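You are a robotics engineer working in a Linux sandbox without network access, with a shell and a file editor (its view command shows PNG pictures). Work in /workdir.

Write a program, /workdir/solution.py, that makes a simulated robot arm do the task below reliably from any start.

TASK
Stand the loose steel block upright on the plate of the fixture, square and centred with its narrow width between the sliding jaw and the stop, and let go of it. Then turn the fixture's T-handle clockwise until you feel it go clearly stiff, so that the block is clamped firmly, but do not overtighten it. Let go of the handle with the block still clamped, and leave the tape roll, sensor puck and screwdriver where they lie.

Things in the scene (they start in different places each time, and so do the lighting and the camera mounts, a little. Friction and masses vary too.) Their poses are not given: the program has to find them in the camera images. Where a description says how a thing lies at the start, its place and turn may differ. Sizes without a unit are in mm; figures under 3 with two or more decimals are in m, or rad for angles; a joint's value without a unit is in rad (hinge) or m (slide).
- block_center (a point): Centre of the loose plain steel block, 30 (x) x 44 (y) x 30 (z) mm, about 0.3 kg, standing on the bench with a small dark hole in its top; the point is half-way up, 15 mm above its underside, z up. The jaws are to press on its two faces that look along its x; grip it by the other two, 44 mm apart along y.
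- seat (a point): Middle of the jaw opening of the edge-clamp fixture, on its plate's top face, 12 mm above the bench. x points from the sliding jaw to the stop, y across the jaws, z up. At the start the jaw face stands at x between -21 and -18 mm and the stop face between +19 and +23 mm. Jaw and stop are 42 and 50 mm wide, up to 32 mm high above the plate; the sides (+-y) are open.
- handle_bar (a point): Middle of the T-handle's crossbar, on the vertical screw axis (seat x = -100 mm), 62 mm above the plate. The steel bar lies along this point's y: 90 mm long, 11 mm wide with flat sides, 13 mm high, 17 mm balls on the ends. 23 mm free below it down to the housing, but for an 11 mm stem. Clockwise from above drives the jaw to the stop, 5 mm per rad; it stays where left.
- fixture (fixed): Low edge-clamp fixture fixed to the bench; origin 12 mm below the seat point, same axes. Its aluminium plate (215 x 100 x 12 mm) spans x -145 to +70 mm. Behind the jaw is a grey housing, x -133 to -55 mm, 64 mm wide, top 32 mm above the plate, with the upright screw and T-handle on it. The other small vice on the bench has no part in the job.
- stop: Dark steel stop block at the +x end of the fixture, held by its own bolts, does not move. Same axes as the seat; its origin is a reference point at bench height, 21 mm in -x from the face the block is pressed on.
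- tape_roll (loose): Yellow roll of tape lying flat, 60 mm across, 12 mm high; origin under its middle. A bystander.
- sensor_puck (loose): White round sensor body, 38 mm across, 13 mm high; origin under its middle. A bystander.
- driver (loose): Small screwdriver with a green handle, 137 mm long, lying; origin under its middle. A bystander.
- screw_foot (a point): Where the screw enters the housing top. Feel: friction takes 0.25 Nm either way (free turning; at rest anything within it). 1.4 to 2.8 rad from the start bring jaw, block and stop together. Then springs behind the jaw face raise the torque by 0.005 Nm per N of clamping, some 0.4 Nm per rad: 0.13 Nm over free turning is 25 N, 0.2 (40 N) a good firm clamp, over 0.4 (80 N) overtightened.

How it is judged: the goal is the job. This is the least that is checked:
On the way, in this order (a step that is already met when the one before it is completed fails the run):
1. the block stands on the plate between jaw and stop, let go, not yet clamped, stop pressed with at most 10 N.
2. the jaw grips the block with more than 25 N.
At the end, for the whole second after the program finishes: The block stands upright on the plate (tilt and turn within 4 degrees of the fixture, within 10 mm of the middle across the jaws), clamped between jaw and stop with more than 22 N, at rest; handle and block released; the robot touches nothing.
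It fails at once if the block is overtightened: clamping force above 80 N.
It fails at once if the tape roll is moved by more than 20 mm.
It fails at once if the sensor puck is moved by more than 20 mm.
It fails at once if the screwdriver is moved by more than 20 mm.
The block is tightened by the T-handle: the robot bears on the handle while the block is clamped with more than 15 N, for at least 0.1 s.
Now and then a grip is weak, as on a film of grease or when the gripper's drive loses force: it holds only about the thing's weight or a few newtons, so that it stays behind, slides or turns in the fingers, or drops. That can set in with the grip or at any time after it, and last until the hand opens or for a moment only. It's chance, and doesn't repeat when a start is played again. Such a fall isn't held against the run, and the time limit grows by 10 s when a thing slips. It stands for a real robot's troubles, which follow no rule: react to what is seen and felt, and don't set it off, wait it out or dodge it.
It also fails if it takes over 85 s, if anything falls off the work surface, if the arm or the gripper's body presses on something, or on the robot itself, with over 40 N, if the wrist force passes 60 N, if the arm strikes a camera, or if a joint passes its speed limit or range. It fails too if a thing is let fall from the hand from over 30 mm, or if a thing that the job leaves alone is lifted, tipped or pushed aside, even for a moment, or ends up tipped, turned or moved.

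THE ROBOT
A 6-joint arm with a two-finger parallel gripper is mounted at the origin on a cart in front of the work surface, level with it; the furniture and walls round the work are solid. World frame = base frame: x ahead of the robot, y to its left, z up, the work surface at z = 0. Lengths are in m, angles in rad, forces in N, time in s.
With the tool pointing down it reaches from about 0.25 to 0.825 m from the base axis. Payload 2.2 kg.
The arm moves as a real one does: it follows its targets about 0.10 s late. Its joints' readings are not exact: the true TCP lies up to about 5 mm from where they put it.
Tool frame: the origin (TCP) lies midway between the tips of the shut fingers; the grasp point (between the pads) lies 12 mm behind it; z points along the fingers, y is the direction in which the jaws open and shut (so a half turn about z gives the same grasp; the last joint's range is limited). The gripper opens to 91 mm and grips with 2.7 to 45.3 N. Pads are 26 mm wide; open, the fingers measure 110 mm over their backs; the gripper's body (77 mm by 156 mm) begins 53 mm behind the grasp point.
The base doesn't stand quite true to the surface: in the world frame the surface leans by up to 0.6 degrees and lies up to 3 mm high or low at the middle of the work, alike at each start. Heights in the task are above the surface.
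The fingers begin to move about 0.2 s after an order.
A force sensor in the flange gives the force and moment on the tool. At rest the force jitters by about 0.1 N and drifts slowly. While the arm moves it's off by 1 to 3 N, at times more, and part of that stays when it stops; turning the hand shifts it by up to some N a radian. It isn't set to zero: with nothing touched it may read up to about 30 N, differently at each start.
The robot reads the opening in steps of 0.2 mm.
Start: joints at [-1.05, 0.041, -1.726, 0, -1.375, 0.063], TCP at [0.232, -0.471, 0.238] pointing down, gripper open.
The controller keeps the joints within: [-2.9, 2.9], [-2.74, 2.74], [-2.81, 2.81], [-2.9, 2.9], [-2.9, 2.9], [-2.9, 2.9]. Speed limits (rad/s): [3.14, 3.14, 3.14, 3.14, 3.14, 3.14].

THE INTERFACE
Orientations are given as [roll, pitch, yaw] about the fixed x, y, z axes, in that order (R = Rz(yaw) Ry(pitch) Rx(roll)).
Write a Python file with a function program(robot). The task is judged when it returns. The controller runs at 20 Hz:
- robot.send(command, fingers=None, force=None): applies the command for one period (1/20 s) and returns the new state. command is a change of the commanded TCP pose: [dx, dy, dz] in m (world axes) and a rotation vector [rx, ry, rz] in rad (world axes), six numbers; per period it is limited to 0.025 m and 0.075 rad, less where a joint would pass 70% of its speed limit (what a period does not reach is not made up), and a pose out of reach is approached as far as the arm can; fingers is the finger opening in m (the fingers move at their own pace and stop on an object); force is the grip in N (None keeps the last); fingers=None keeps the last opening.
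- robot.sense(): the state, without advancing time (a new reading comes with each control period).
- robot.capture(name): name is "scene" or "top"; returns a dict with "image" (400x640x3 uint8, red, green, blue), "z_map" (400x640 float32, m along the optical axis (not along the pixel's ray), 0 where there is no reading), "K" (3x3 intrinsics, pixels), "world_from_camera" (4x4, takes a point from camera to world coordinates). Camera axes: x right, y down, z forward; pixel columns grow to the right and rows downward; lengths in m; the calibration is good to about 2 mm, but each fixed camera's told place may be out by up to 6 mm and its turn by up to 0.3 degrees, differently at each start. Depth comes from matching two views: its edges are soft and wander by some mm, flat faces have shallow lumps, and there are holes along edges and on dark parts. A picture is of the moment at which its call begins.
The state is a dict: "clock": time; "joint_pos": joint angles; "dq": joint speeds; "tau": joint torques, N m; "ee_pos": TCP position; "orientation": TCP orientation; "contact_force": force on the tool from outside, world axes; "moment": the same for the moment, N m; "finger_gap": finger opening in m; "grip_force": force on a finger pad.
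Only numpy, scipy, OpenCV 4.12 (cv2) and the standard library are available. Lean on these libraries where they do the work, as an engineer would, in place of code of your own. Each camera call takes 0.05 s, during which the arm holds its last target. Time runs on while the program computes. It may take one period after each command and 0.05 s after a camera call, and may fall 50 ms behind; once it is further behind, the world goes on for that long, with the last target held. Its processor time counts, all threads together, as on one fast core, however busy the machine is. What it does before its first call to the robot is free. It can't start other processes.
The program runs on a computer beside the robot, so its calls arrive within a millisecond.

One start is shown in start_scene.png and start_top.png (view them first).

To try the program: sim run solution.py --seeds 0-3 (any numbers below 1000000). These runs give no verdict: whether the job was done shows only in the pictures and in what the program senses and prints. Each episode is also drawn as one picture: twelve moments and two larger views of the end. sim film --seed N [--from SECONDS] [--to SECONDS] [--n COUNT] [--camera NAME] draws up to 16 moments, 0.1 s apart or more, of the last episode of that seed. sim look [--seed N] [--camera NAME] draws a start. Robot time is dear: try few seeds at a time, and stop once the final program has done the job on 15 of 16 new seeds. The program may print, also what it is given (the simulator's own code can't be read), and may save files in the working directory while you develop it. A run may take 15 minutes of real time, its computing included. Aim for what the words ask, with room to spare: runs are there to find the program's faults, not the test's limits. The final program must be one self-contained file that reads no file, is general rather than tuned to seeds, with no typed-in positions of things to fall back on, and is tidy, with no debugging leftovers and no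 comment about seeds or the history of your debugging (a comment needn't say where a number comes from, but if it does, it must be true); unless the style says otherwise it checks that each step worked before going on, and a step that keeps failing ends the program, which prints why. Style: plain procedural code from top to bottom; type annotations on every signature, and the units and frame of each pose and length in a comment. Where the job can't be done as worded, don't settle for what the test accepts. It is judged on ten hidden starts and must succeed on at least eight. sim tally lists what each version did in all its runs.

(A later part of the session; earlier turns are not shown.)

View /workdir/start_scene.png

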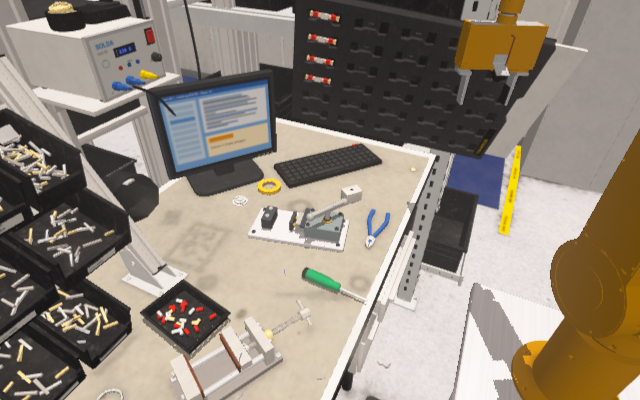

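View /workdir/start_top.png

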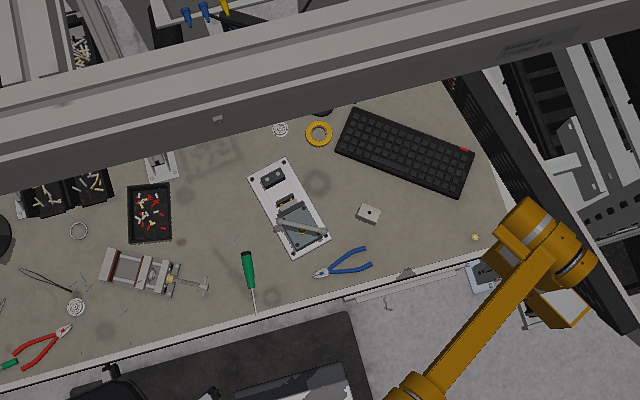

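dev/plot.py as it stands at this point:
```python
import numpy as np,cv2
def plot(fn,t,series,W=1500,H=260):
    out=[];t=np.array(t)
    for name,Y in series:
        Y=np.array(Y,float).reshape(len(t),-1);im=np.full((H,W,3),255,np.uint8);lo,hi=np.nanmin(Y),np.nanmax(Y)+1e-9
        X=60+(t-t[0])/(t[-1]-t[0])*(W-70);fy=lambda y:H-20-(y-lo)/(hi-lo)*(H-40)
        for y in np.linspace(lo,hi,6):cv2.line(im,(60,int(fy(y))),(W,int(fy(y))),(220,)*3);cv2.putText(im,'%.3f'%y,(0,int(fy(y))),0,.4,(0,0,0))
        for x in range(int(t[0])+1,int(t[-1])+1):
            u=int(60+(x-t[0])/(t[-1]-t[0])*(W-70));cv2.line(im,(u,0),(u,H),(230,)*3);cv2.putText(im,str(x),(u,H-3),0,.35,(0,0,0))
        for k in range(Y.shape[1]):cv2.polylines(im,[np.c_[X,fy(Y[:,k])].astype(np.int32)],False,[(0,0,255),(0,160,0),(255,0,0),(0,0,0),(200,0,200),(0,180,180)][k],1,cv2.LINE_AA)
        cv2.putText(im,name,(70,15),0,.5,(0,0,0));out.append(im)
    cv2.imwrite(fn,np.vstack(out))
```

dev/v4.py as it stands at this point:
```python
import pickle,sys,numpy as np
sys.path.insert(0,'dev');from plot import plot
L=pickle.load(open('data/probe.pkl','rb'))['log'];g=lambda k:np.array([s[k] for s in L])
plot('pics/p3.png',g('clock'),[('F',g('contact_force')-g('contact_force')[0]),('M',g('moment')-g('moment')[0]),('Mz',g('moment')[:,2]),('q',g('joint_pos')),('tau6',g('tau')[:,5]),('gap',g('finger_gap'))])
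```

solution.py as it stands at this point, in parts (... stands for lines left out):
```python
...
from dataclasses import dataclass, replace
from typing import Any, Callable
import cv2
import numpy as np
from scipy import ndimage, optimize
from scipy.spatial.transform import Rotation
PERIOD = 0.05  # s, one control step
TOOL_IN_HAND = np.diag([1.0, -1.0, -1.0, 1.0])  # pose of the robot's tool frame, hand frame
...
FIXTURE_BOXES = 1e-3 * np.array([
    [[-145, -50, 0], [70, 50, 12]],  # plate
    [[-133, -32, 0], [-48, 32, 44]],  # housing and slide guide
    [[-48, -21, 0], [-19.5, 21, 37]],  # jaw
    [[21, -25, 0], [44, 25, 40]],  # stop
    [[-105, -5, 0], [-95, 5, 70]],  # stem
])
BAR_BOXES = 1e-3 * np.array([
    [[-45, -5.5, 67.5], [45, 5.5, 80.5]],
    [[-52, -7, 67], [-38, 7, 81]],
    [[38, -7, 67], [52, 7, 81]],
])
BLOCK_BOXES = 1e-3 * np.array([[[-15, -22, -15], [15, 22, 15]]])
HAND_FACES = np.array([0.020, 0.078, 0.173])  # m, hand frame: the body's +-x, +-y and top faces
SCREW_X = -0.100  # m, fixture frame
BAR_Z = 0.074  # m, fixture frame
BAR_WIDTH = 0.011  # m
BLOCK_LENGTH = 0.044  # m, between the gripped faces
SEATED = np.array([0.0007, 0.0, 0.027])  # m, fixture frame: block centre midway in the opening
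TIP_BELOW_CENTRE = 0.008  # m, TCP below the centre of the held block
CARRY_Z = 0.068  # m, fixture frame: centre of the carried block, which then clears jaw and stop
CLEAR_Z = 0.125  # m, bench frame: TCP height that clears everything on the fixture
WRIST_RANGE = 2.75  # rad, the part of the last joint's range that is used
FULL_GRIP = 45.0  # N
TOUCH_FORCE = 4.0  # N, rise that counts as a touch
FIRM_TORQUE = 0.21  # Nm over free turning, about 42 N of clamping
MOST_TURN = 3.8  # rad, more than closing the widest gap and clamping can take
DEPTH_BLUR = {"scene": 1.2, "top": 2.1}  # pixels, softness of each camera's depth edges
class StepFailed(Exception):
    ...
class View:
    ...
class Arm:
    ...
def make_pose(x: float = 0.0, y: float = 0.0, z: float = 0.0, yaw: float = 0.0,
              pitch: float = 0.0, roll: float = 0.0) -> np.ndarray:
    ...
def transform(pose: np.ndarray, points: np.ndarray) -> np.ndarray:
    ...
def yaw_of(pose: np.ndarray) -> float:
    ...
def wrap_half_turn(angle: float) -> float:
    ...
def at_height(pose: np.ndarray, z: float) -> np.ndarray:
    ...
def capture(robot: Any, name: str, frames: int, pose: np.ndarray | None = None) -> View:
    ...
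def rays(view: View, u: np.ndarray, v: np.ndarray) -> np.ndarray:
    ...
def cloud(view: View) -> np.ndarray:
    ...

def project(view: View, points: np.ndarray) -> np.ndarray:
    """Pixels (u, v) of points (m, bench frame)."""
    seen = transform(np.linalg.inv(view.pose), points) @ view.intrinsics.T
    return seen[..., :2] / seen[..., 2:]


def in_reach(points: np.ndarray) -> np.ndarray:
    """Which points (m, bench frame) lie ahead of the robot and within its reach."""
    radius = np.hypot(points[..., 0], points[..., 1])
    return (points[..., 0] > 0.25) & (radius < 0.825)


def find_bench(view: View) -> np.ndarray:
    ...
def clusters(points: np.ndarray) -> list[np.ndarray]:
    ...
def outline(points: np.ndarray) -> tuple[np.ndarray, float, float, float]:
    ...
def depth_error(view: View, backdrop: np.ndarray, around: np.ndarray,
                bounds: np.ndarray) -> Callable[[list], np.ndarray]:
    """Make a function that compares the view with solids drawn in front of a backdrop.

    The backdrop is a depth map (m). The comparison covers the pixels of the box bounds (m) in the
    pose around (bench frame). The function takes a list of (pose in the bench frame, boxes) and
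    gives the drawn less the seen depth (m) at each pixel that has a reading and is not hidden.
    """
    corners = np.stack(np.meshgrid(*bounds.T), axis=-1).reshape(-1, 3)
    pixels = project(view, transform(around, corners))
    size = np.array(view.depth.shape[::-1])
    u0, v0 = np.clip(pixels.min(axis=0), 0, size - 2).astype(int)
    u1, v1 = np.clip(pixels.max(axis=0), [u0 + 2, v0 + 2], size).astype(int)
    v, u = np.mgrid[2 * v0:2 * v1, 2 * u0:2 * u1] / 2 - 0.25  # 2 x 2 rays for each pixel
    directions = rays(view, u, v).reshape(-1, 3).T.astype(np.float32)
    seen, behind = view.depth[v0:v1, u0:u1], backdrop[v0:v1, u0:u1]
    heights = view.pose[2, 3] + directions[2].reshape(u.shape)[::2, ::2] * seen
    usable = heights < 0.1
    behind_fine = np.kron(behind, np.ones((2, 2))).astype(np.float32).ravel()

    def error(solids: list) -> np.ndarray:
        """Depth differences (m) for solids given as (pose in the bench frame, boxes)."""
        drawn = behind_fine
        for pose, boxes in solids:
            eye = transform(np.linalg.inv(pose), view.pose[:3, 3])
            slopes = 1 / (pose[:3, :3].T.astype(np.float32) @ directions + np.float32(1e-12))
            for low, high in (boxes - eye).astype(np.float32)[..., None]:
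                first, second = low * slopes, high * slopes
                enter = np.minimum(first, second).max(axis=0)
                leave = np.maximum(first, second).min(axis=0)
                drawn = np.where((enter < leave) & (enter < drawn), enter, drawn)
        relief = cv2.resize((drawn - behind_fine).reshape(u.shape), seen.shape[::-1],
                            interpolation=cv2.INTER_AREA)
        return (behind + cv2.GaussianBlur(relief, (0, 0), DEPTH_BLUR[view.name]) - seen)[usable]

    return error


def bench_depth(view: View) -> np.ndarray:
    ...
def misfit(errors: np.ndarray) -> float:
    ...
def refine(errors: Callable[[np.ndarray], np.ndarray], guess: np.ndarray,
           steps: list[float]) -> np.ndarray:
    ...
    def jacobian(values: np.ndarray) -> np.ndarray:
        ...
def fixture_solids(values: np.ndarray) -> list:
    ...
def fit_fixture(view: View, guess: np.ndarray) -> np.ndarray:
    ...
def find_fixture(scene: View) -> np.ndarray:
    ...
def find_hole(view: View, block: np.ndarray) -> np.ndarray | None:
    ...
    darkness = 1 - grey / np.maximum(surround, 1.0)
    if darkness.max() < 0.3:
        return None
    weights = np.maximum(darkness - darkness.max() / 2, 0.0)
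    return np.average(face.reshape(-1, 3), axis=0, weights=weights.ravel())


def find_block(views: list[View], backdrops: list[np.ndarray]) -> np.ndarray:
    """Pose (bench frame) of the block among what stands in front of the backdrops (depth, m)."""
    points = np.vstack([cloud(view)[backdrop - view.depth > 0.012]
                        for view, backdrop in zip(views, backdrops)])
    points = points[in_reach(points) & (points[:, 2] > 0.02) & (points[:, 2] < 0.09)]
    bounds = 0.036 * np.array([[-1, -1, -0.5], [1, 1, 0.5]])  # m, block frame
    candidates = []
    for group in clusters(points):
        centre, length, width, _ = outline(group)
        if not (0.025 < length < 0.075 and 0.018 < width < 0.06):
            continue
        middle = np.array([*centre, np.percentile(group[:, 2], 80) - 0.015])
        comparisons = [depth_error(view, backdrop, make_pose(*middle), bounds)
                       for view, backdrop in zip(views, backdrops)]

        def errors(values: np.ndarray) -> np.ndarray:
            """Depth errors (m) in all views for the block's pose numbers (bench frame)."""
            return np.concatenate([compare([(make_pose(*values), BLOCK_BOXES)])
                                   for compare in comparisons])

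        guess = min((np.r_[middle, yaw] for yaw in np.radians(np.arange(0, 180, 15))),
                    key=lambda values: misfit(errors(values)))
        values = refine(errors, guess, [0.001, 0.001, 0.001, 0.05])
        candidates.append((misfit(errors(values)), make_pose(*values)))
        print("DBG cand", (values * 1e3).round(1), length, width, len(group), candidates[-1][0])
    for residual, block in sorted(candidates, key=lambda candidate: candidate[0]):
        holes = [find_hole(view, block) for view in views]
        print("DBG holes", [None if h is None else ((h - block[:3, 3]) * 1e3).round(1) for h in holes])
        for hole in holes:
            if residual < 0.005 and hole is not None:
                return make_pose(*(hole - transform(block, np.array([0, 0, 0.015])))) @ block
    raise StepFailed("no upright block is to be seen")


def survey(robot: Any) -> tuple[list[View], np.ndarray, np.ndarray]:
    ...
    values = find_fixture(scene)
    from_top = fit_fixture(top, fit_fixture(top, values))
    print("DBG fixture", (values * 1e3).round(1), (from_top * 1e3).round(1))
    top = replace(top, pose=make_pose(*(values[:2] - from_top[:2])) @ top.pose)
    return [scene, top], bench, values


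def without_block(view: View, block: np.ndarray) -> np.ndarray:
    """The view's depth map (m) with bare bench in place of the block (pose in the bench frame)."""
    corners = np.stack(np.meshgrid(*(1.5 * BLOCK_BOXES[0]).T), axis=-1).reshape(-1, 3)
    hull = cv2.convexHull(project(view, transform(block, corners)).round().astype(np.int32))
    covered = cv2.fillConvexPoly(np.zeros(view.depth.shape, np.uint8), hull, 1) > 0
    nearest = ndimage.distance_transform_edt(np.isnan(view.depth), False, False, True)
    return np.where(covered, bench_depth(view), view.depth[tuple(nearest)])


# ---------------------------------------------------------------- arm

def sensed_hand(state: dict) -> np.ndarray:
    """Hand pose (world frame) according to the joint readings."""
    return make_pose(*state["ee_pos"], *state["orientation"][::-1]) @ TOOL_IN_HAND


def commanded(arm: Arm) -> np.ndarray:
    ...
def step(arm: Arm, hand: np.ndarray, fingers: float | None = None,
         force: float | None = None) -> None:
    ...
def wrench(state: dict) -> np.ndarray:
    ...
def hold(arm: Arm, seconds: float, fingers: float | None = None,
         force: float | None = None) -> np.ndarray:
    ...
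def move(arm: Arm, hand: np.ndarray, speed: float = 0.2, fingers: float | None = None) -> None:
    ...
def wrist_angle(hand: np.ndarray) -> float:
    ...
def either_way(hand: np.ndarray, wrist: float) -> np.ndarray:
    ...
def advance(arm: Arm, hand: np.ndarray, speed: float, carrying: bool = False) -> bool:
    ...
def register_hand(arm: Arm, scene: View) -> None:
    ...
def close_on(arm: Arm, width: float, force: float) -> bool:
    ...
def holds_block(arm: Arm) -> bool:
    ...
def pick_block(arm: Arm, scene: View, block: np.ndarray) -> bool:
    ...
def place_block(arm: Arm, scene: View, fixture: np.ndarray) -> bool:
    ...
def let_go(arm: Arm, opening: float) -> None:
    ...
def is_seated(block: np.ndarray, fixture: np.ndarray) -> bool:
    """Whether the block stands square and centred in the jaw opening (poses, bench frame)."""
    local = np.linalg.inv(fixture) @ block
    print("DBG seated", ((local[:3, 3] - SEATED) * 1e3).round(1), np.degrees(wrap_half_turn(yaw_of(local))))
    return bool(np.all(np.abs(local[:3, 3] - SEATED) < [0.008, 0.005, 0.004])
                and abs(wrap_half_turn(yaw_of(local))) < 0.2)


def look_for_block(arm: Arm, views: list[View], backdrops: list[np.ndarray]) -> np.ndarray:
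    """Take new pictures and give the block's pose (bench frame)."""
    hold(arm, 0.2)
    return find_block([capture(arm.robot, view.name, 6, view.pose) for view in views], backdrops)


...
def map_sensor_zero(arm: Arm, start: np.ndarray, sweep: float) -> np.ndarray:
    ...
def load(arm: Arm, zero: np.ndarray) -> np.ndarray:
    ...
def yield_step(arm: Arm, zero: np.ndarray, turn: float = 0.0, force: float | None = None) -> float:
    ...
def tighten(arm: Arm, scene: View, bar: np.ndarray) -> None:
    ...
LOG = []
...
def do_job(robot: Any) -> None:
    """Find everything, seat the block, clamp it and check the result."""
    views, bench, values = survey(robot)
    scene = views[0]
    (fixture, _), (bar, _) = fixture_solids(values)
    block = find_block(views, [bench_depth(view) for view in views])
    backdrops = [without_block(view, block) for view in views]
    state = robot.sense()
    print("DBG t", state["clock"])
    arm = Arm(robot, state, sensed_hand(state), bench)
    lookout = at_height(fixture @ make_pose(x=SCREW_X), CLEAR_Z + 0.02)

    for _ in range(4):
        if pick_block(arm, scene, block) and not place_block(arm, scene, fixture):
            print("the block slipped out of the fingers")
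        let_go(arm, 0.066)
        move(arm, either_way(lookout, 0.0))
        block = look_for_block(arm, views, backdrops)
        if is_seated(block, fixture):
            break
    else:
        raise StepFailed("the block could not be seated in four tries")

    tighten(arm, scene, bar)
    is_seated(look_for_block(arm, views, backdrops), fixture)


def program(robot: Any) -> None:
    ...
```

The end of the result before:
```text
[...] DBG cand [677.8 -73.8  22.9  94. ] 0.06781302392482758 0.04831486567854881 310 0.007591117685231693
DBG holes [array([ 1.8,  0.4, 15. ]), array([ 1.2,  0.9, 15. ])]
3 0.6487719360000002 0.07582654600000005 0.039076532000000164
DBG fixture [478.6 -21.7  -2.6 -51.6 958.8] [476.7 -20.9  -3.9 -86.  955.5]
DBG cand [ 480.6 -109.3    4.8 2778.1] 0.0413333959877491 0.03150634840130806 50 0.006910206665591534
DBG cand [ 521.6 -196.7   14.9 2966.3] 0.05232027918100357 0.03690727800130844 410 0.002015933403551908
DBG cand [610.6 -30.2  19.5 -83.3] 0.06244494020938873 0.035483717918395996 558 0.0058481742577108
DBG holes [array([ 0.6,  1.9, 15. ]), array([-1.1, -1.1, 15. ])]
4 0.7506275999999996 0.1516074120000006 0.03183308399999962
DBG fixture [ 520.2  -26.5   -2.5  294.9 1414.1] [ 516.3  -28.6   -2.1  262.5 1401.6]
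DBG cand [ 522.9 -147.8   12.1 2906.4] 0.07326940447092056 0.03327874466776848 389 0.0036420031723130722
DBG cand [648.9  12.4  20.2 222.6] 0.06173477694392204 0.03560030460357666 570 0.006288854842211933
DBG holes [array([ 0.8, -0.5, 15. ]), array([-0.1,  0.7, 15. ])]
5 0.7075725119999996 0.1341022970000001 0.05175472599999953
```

```bash
cd /workdir; python3 - <<'E'
s=open('solution.py').read()
a=s.index('def find_block');b=s.index('    bounds = 0.036')
s=s[:a]+'''def new_tops(view: View, backdrop: np.ndarray) -> np.ndarray:
    """Points (m, bench frame) on block-high tops that stand before the backdrop (depth, m)."""
    points = cloud(view)
    heights = np.nan_to_num(points[..., 2], nan=-1.0).astype(np.float32)
    level = cv2.morphologyEx(heights, cv2.MORPH_GRADIENT, np.ones((3, 3), np.uint8)) < 0.008
    return points[level & (backdrop - view.depth > 0.012) & in_reach(points)
                  & (heights > 0.021) & (heights < 0.09)]


def find_block(views: list[View], backdrops: list[np.ndarray], floor: float) -> np.ndarray:
    """Pose (bench frame) of the block, which stands in front of the backdrops (depth, m).

    floor is the height (m, bench frame) of the surface on which things rest.
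    """
    points = np.vstack([new_tops(view, backdrop) for view, backdrop in zip(views, backdrops)])
'''+s[b:]
s=s.replace("if not (0.025 < length < 0.075 and 0.018 < width < 0.06):","if not (0.02 < length < 0.08 and 0.012 < width < 0.06):")
s=s.replace('''        candidates.append((misfit(errors(values)), make_pose(*values)))
''','''        for resting in (floor + 0.015, floor + SEATED[2]):  # m, on the bench or on the plate
            if abs(values[2] - resting) < 0.005:
                values[2] = resting
        candidates.append((misfit(errors(values)), make_pose(*values)))
''')
a=s.index('def without_block');b=s.index('# ---------------------------------------------------------------- arm')
s=s[:a]+'''def covered(view: View, pose: np.ndarray, box: np.ndarray) -> np.ndarray:
    """Which pixels a box (m, its own frame) covers when it has the pose (bench frame)."""
    hull = cv2.convexHull(corner_pixels(view, pose, box).round().astype(np.int32))
    return cv2.fillConvexPoly(np.zeros(view.depth.shape, np.uint8), hull, 1) > 0


def make_backdrop(view: View, bare: np.ndarray) -> np.ndarray:
    """The view's depth map (m), holes filled, with the bench plane at the pixels marked bare."""
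    nearest = ndimage.distance_transform_edt(np.isnan(view.depth), False or None, False, True)
    return np.where(bare, bench_depth(view), view.depth[tuple(nearest)])


'''.replace("np.isnan(view.depth), False or None, False, True)","np.isnan(view.depth), return_distances=False,\n                                             return_indices=True)")+s[b:]
s=s.replace('''    corners = np.stack(np.meshgrid(*bounds.T), axis=-1).reshape(-1, 3)
    pixels = project(view, transform(around, corners))
''','''    pixels = corner_pixels(view, around, bounds)
''')
s=s.replace('''def in_reach(''','''def corner_pixels(view: View, pose: np.ndarray, box: np.ndarray) -> np.ndarray:
    """Pixels (u, v) of the corners of a box (m, its own frame) that has the pose (bench frame)."""
    return project(view, transform(pose, np.stack(np.meshgrid(*box.T), axis=-1).reshape(-1, 3)))


def in_reach(''')
s=s.replace('''    block = find_block(views, [bench_depth(view) for view in views])
    backdrops = [without_block(view, block) for view in views]
''','''    floor = fixture[2, 3]  # m, bench frame
    around_plate = FIXTURE_BOXES[0] + [[0, 0, 0], [0, 0, 0.015]]  # m, fixture frame
    backdrops = [make_backdrop(view, ~covered(view, fixture, around_plate)) for view in views]
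    block = find_block(views, backdrops, floor)
    backdrops = [make_backdrop(view, covered(view, block, 1.5 * BLOCK_BOXES[0])) for view in views]
''')
s=s.replace('''def look_for_block(arm: Arm, views: list[View], backdrops: list[np.ndarray]) -> np.ndarray:''','''def look_for_block(arm: Arm, views: list[View], backdrops: list[np.ndarray],
                   floor: float) -> np.ndarray:''')
s=s.replace("for view in views], backdrops)","for view in views], backdrops, floor)").replace("look_for_block(arm, views, backdrops)","look_for_block(arm, views, backdrops, floor)")
open('solution.py','w').write(s)
E
cat > dev/tail.py <<'E'

import pickle as _pk
class _Spy:
    def __init__(s,r): s.r=r; s.log=[]; s.caps=[]; s.hook=None
    def sense(s): return s.r.sense()
    def capture(s,n):
        c=s.r.capture(n); s.caps.append((n,len(s.log),c)); return c
    def send(s,c,fingers=None,force=None):
        if s.hook: c,fingers,force=s.hook(s,c,fingers,force)
        st=s.r.send(c,fingers,force); s.log.append(st); return st
_prog=program
def program(robot):
    r=_Spy(robot); r.hook=globals().get('_hook')
    try: _prog(r)
    finally:
        k=int(abs(r.caps[0][2]['world_from_camera'][0,3])*1e6); print('log',k)
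        caps=[(n,i,dict(c,z_map=c['z_map'].astype(np.float32))) for n,i,c in r.caps]
        _pk.dump(dict(log=r.log,caps=caps,LOG=globals().get('LOG')),open('/workdir/data/r%d.pkl'%k,'wb'))
E
cat > dev/pl.py <<'E'
import pickle,sys,numpy as np
sys.path.insert(0,'dev');from plot import plot
D=pickle.load(open(f'data/r{sys.argv[1]}.pkl','rb'));L=D['log']
if len(sys.argv)>2:L=[s for s in L if float(sys.argv[2])<s['clock']<float(sys.argv[3])]
g=lambda k:np.array([s[k] for s in L])
plot('pics/p3.png',g('clock'),[('F',g('contact_force')-g('contact_force')[0]),('Mz',g('moment')[:,2]),('z',g('ee_pos')[:,2]),('q6',g('joint_pos')[:,5]),('gap',g('finger_gap')),('grip',g('grip_force'))],H=220)
if D['LOG']:
    A=np.array(D['LOG']);plot('pics/p4.png',A[:,0],[('turned',A[:,1]),('F',A[:,2:5]),('Mz',A[:,7]),('gap',A[:,8]*1e3),('grip',A[:,9]),('pos',A[:,10:13]*1e3)],H=200)
E
cat solution.py dev/tail.py > dev/t.py; sim run dev/t.py --seeds 0-1
```

```text
seed 0: stopped at 36.73 s: the program stopped with an error, or used up its computing time (36.73 s, 0.57 s of it while the program computed)
  peaks (forces smoothed over 0.04 s; joint_speed as a share of its limit): {'wrist_N': 22.94, 'joint_speed': 0.44}
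  printed:
    Traceback (most recent call last):
      File "/workdir/dev/t.py", line 680, in program
        _pk.dump(dict(log=r.log,caps=caps,LOG=globals().get('LOG')),open('/workdir/data/r%d.pkl'%k,'wb'))
        ~~~~~~~~^^^^^^^^^^^^^^^^^^^^^^^^^^^^^^^^^^^^^^^^^^^^^^^^^^^^^^^^^^^^^^^^^^^^^^^^^^^^^^^^^^^^^^^^^
    OSError: [Errno 27] File too large
    DBG fixture [ 530.1  -20.6   -2.6   90.4 1086.6] [ 535.9  -17.4   -3.    88.9 1074.2]
    DBG cand [ 605.4 -192.3   12.4 2252.1] 0.037977080792188644 0.027208339422941208 301 0.002514993423151936
    DBG cand [ 728.8  115.4   71.6 1732.1] 0.059275563806295395 0.0351824089884758 680 0.00760738905976783
    DBG holes [array([ 0.8, -1.2, 15. ]), array([ 0.6,  2. , 15. ])]
    DBG t 1.475
    DBG hand [ 1.4 -1.7 -1.9] [-0.7   0.07  0.35] 4.375
    DBG hand [-3.8 -0.9  0.5] [-0.37  0.45  0.34] 10.375
    DBG place 0.0 True -0.0010000000000000044 14.525
    DBG cand [629.  -11.7  24.4 115.4] 0.04181481525301933 0.03521997854113579 311 0.0017326541900540948
    DBG holes [array([ 2.6, -1.6, 15. ]), None]
    DBG seated [ 1.  -1.8  0. ] 1.4298140900572558
    DBG grip 0.010944 [-1.83941397  1.96204618  1.02588712]
    DBG turned 2.9117595873764928 0.25503339156914506 0.21381734536025276 [-7.00527656 -3.08212931 -2.19051387]
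    DBG cand [631.5 -11.   24.4 107.7] 0.039056144654750824 0.03837434574961662 322 0.0022786654195745375
    DBG holes [array([ 1.8, -1.5, 15. ]), None]
    DBG seated [ 2.9 -1.2  0. ] 0.9903668871339106
    log 221688
seed 1: stopped at 37.23 s: the program stopped with an error, or used up its computing time (37.23 s, 0.98 s of it while the program computed)
  peaks (forces smoothed over 0.04 s; joint_speed as a share of its limit): {'wrist_N': 22.28, 'joint_speed': 0.44}
  printed:
    Traceback (most recent call last):
      File "/workdir/dev/t.py", line 680, in program
        _pk.dump(dict(log=r.log,caps=caps,LOG=globals().get('LOG')),open('/workdir/data/r%d.pkl'%k,'wb'))
        ~~~~~~~~^^^^^^^^^^^^^^^^^^^^^^^^^^^^^^^^^^^^^^^^^^^^^^^^^^^^^^^^^^^^^^^^^^^^^^^^^^^^^^^^^^^^^^^^^
    OSError: [Errno 27] File too large
    DBG fixture [ 459.7  -16.7   -2.9  332.  1508.4] [ 453.3   -9.3   -2.3  309.6 1518.7]
    DBG cand [ 443.1 -399.7   12.1  -96.7] 0.041916798800230026 0.024387452751398087 211 0.002248208200058517
    DBG cand [665.4 341.6  37.2 169. ] 0.07680647075176239 0.020545287057757378 268 0.009451053777762102
    DBG cand [ 732.1  120.2   70.6 1731.3] 0.05171400308609009 0.02761797048151493 576 0.007464352837029736
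    DBG holes [array([-0.8, -2.8, 15. ]), array([-2. , -1.2, 15. ])]
    DBG t 1.8333
    DBG hand [ 3.3  0.1 -4.5] [-0.28  0.8   0.35] 3.9833
    DBG hand [-0.9  0.7  1.1] [-0.17  0.48  0.35] 11.3333
    DBG place 0.0 True -0.0016181818181818207 15.5833
    DBG cand [554.8  16.3  24.1 311. ] 0.04174552857875824 0.035465724766254425 306 0.001559029245664469
    DBG holes [array([ 1.2, -1.4, 15. ]), None]
    DBG seated [ 0.7 -1.5  0. ] -1.2024136405962191
    DBG grip 0.010752000000000001 [-2.05249289  0.82053524 -1.47866204]
    DBG turned 2.659259587376494 0.2544629431687959 0.2139941521434563 [-5.47712708 -2.91565132 -2.67612661]
    DBG cand [555.6  16.9  24.1 282.4] 0.042598702013492584 0.039278239011764526 405 0.002388728844117925
    DBG holes [array([ 4.1, -0.9, 15. ]), None]
    DBG seated [ 4.5 -1.5  0. ] -2.8367248841385666
    log 237860
seed 0 drawn, picture: /workdir/pics/film_9_0.png
seed 1 drawn, picture: /workdir/pics/film_9_1.png
2 run
```

```bash
cd /workdir; python3 - <<'E'
s=open('dev/tail.py').read()
s=s.replace("c=s.r.capture(n); s.caps.append((n,len(s.log),c)); return c","""c=s.r.capture(n)
        if not s.caps or s.caps[-1][:2]!=(n,len(s.log)): s.caps.append((n,len(s.log),c,[]))
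        s.caps[-1][3].append(c['z_map']); return c""")
s=s.replace("caps=[(n,i,dict(c,z_map=c['z_map'].astype(np.float32))) for n,i,c in r.caps]","""def av(Z):
            k=sum((z>0).astype(np.float32) for z in Z); return np.where(k>=len(Z)/2,sum(Z)/np.maximum(k,1),0).astype(np.float32)
        caps=[(n,i,dict(c,z_map=av(Z))) for n,i,c,Z in r.caps[:24]]""")
open('dev/tail.py','w').write(s)
E
rm data/r*.pkl; cat solution.py dev/tail.py > dev/t.py; sim run dev/t.py --seeds 2-3 | tee out.txt; python3 dev/pl.py $(grep -m1 ' log ' out.txt | awk '{print $2}')
```

View /workdir/pics/film_9_1.png

View /workdir/pics/p3.png

View /workdir/pics/p4.png

```text
seed 2: ran (42.26 s, 0.56 s of it while the program computed)
  peaks (forces smoothed over 0.04 s; joint_speed as a share of its limit): {'wrist_N': 22.33, 'joint_speed': 0.45}
  printed:
    DBG fixture [ 596.5  -41.2   -2.8  216.4 1466.2] [ 603.7  -43.8   -3.7  217.1 1538.1]
    DBG cand [ 523.3 -264.8   12.2  812.6] 0.04090050607919693 0.027098003774881363 271 0.0023780320151254863
    DBG cand [ 637.6  488.6    7.  1559.7] 0.040548380464315414 0.015172908082604408 82 0.004996654880597659
    DBG cand [ 729.4  124.9   68.7 1716. ] 0.05662084370851517 0.027623072266578674 635 0.00747569851570623
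    DBG holes [array([ 0.9, -1.2, 15. ]), array([-1.8,  0.7, 15. ])]
    DBG t 1.4583
    DBG hand [ 2.6  5.9 -6.1] [0.27 0.68 0.36] 4.6583
    DBG hand [-4.7 -0.5  0.8] [-0.37  0.51  0.36] 11.2083
    DBG place 0.0 True 0.023790909090909102 13.3083
    DBG place 0.003 True 0.024381818181818223 15.4583
    DBG place -0.003 True -0.0016181818181818207 19.8083
    DBG cand [695.9 -18.3  24.2 239.9] 0.040183212608098984 0.03095567598938942 259 0.0010564217144042173
    DBG holes [array([ 3.4, -2. , 15. ]), None]
    DBG seated [ 4.2 -1.7  0. ] 1.346984627129572
    DBG grip 0.010944 [-1.93075159  0.07721532 -0.38252548]
    DBG turned 2.509259587376495 0.25730580101554545 0.21292901759060218 [-5.84829076 -0.61412905 -3.07986768]
    DBG cand [693.5 -18.1  24.2 204.6] 0.04033368453383446 0.03396063670516014 279 0.001969841014415517
    DBG holes [array([-3.6, -2.5, 15. ]), None]
    DBG seated [-5.  0.  0.] -0.6745858447893772
    log 217028
seed 3: ran (36.9 s, 0.65 s of it while the program computed)
  peaks (forces smoothed over 0.04 s; joint_speed as a share of its limit): {'wrist_N': 21.74, 'joint_speed': 0.44}
  printed:
    DBG fixture [ 548.4  -86.    -2.4   74.2 1387.2] [ 547.1  -91.9   -1.6   70.3 1417.8]
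    DBG cand [ 543.6 -284.9   12.6  -58.4] 0.040874142199754715 0.025728443637490273 258 0.002892220642022465
    DBG cand [ 634.4  487.6    6.  1506.4] 0.035421520471572876 0.012627413496375084 53 0.005517653500101117
    DBG cand [661.1 339.4  37.9 248.8] 0.06426698714494705 0.012728859670460224 260 0.009364714705454528
    DBG cand [ 666.7  260.4   38.  3269.3] 0.07611183822154999 0.022486107423901558 229 0.007988950978632338
    DBG cand [ 733.9  120.4   67.6 1753.1] 0.057029321789741516 0.03494929522275925 551 0.007476656265991685
    DBG holes [array([ 2.7, -1.3, 15. ]), array([ 0.4,  0.5, 15. ])]
    DBG t 1.55
    DBG hand [3.3 1.6 1.7] [-0.36  0.67  0.36] 4.05
    DBG hand [-1.3  1.6 -1.4] [-0.38  0.52  0.36] 10.05
    DBG place 0.0 True -0.002209090909090909 14.35
    DBG cand [647.  -79.1  24.6 165.5] 0.043126773089170456 0.03504740819334984 232 0.0011333170422653592
    DBG holes [array([ 3.3, -2. , 15. ]), None]
    DBG seated [ 1.3 -2.7  0. ] 5.234462870318258
    DBG grip 0.010752000000000001 [-2.09860219  0.81411581 -1.18413227]
    DBG turned 2.5867595873764944 0.26022076781041703 0.21038795918873943 [-6.73020802  2.36752251 -3.77472978]
    DBG cand [647.5 -79.5  24.6 120.5] 0.03803521767258644 0.037628110498189926 247 0.0021734539046933074
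    DBG holes [array([-2.4, -0.6, 15. ]), None]
    DBG seated [-3.9 -1.3  0. ] 2.656709079390158
    log 226584
seed 2 drawn, picture: /workdir/pics/film_11_2.png
seed 3 drawn, picture: /workdir/pics/film_11_3.png
2 run
```

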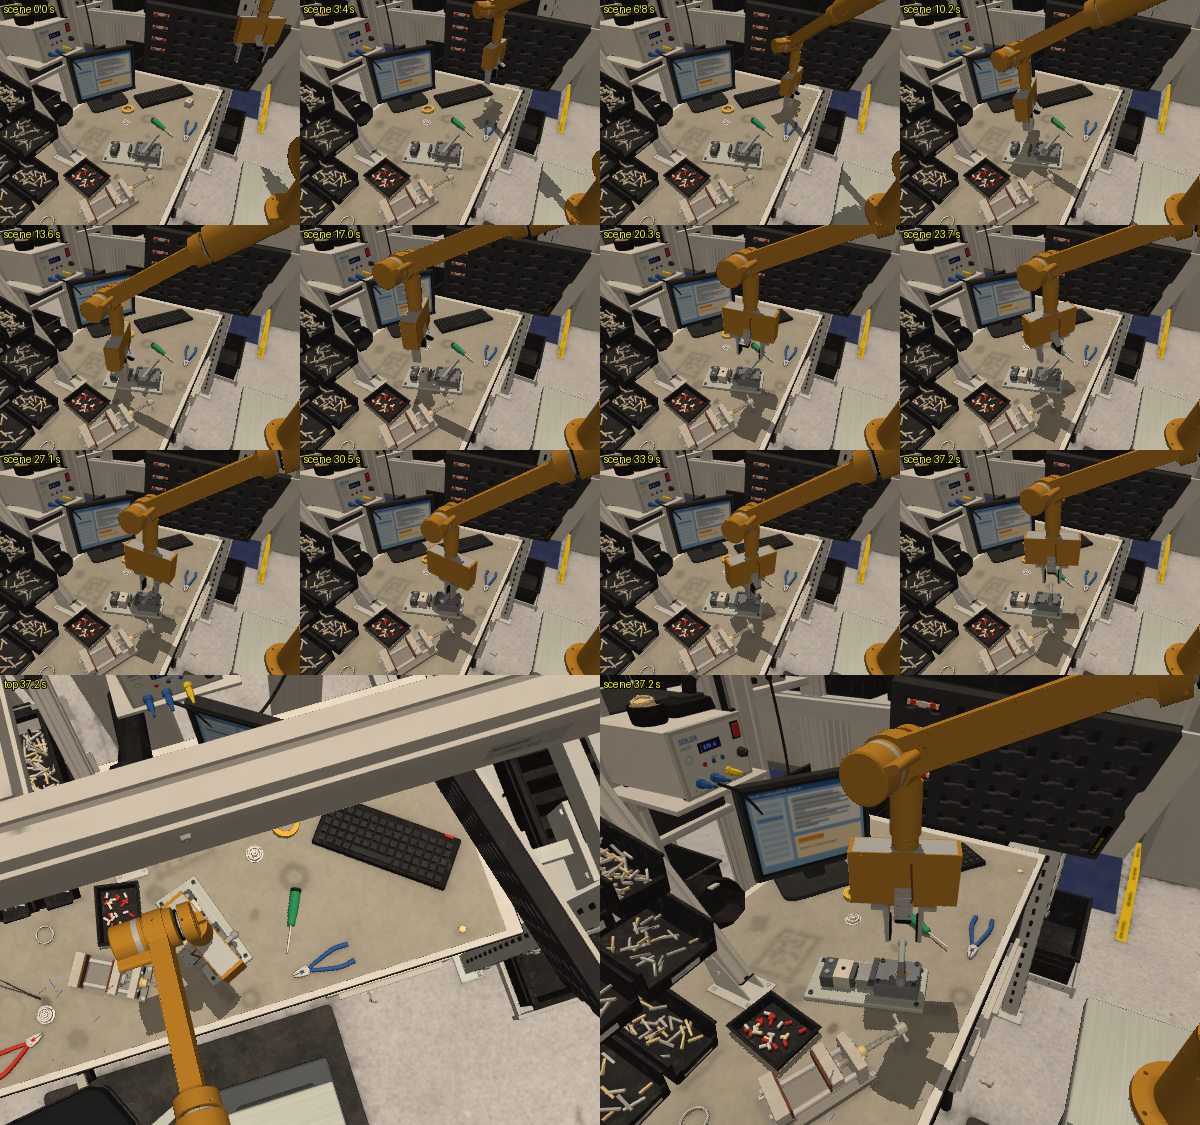

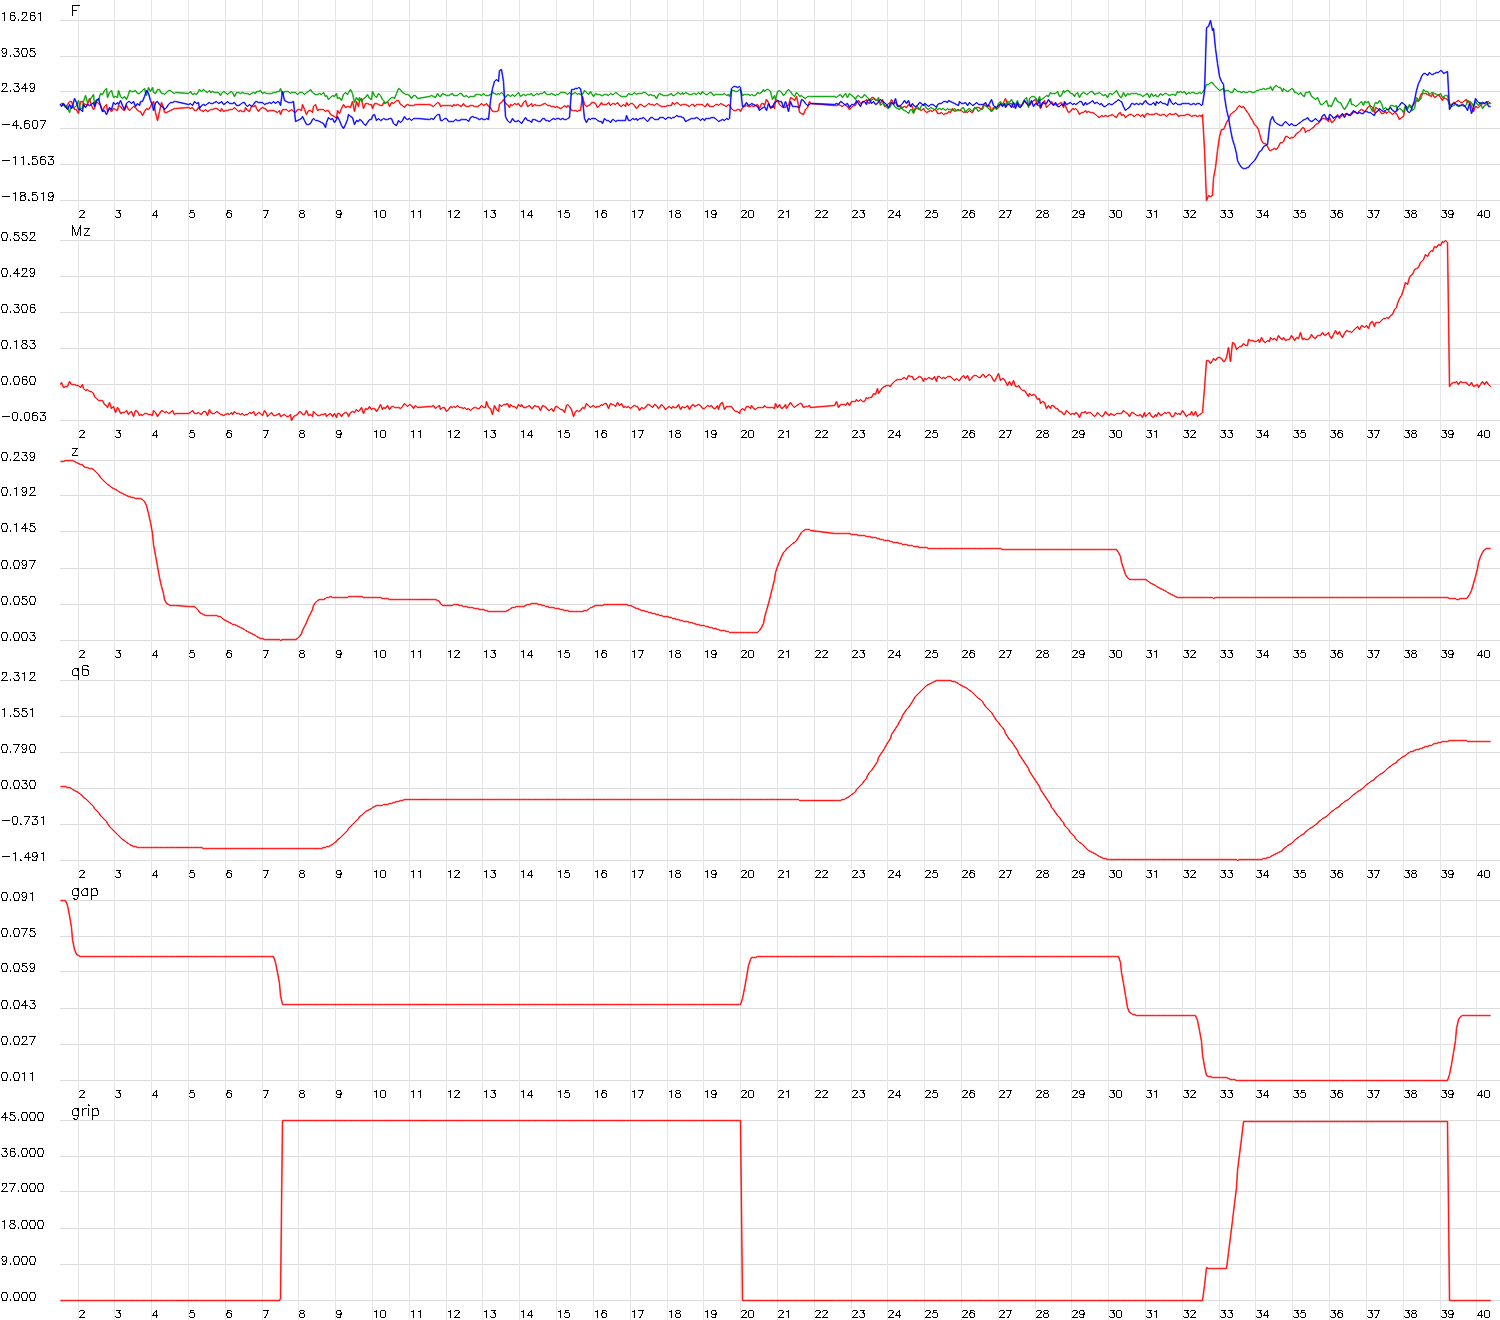

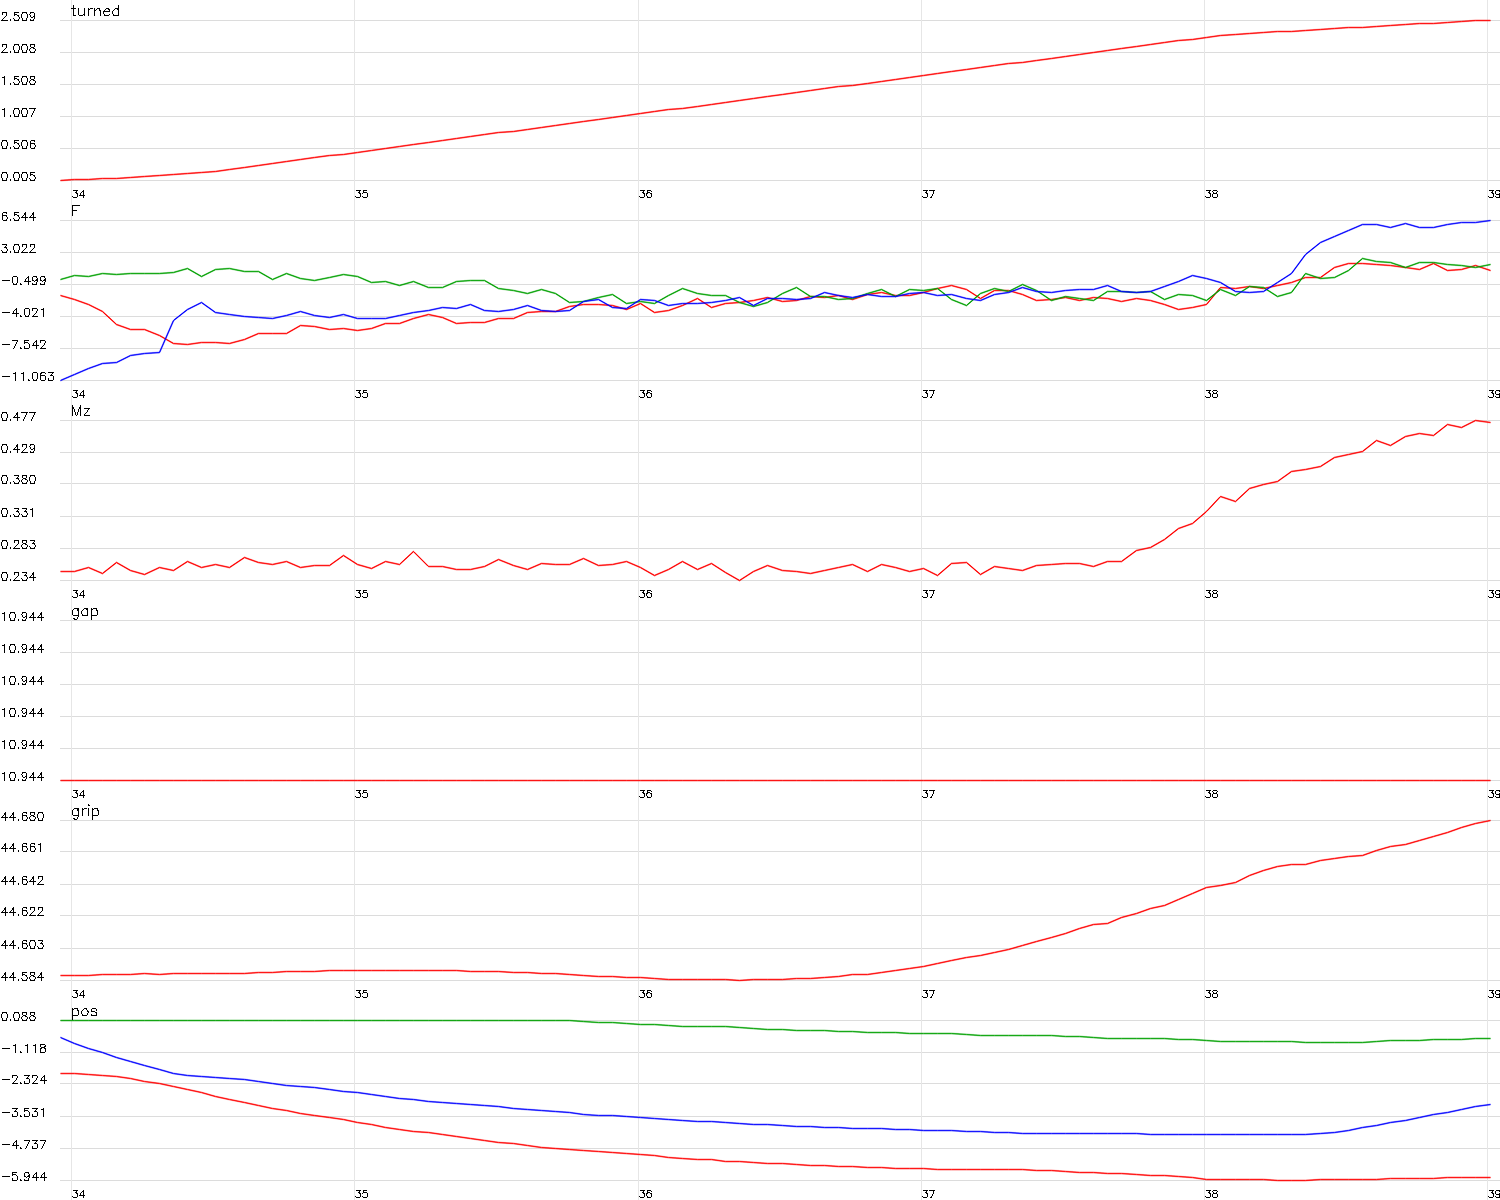

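```bash
cd /workdir; cat > dev/v7.py <<'E'
import sys,pickle,glob,numpy as np,cv2,io,contextlib
sys.path.insert(0,'.');import solution as S
class R:
    def __init__(s,c):s.c=c
    def capture(s,n):return s.c[n]
rows=[]
for f in sorted(glob.glob('data/r*.pkl')):
    D=pickle.load(open(f,'rb'));C=D['caps'];L=D['log']
    with contextlib.redirect_stdout(io.StringIO()): v,b,val=S.survey(R({'scene':C[0][2],'top':C[1][2]}))
    fx=S.fixture_solids(val)[0][0]
    A=np.array(D['LOG']);P=np.array([s['ee_pos'] for s in L if A[0,0]<=s['clock']<=A[-1,0]]);Pb=S.transform(np.linalg.inv(b),P)
    print(f,'axis by touch - seen',((Pb-val[:3])[::len(P)//6,:2]*1e3).round(1).tolist())
    row=[]
    for n,i,c in C:
        if n=='scene':
            u=S.project(v[0],fx[:3,3]+[0,0,.04]).astype(int);row.append(cv2.resize(c['image'][u[1]-35:u[1]+25,u[0]-30:u[0]+30,::-1],None,fx=7,fy=7,interpolation=0))
    rows.append(np.hstack(row[-3:]))
cv2.imwrite('pics/p1.png',np.vstack(rows))
E
python3 dev/v7.py
```

View /workdir/pics/p1.png

```text
data/r217028.pkl axis by touch - seen [[-0.8, -5.5], [-0.6, -5.5], [-0.5, -5.6], [-0.4, -5.8], [-0.5, -6.0], [-0.5, -6.1]]
data/r226584.pkl axis by touch - seen [[-5.4, -3.2], [-5.7, -3.2], [-6.2, -2.8], [-6.4, -2.3], [-6.3, -1.7], [-5.9, -1.2], [-5.7, -1.2]]
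```

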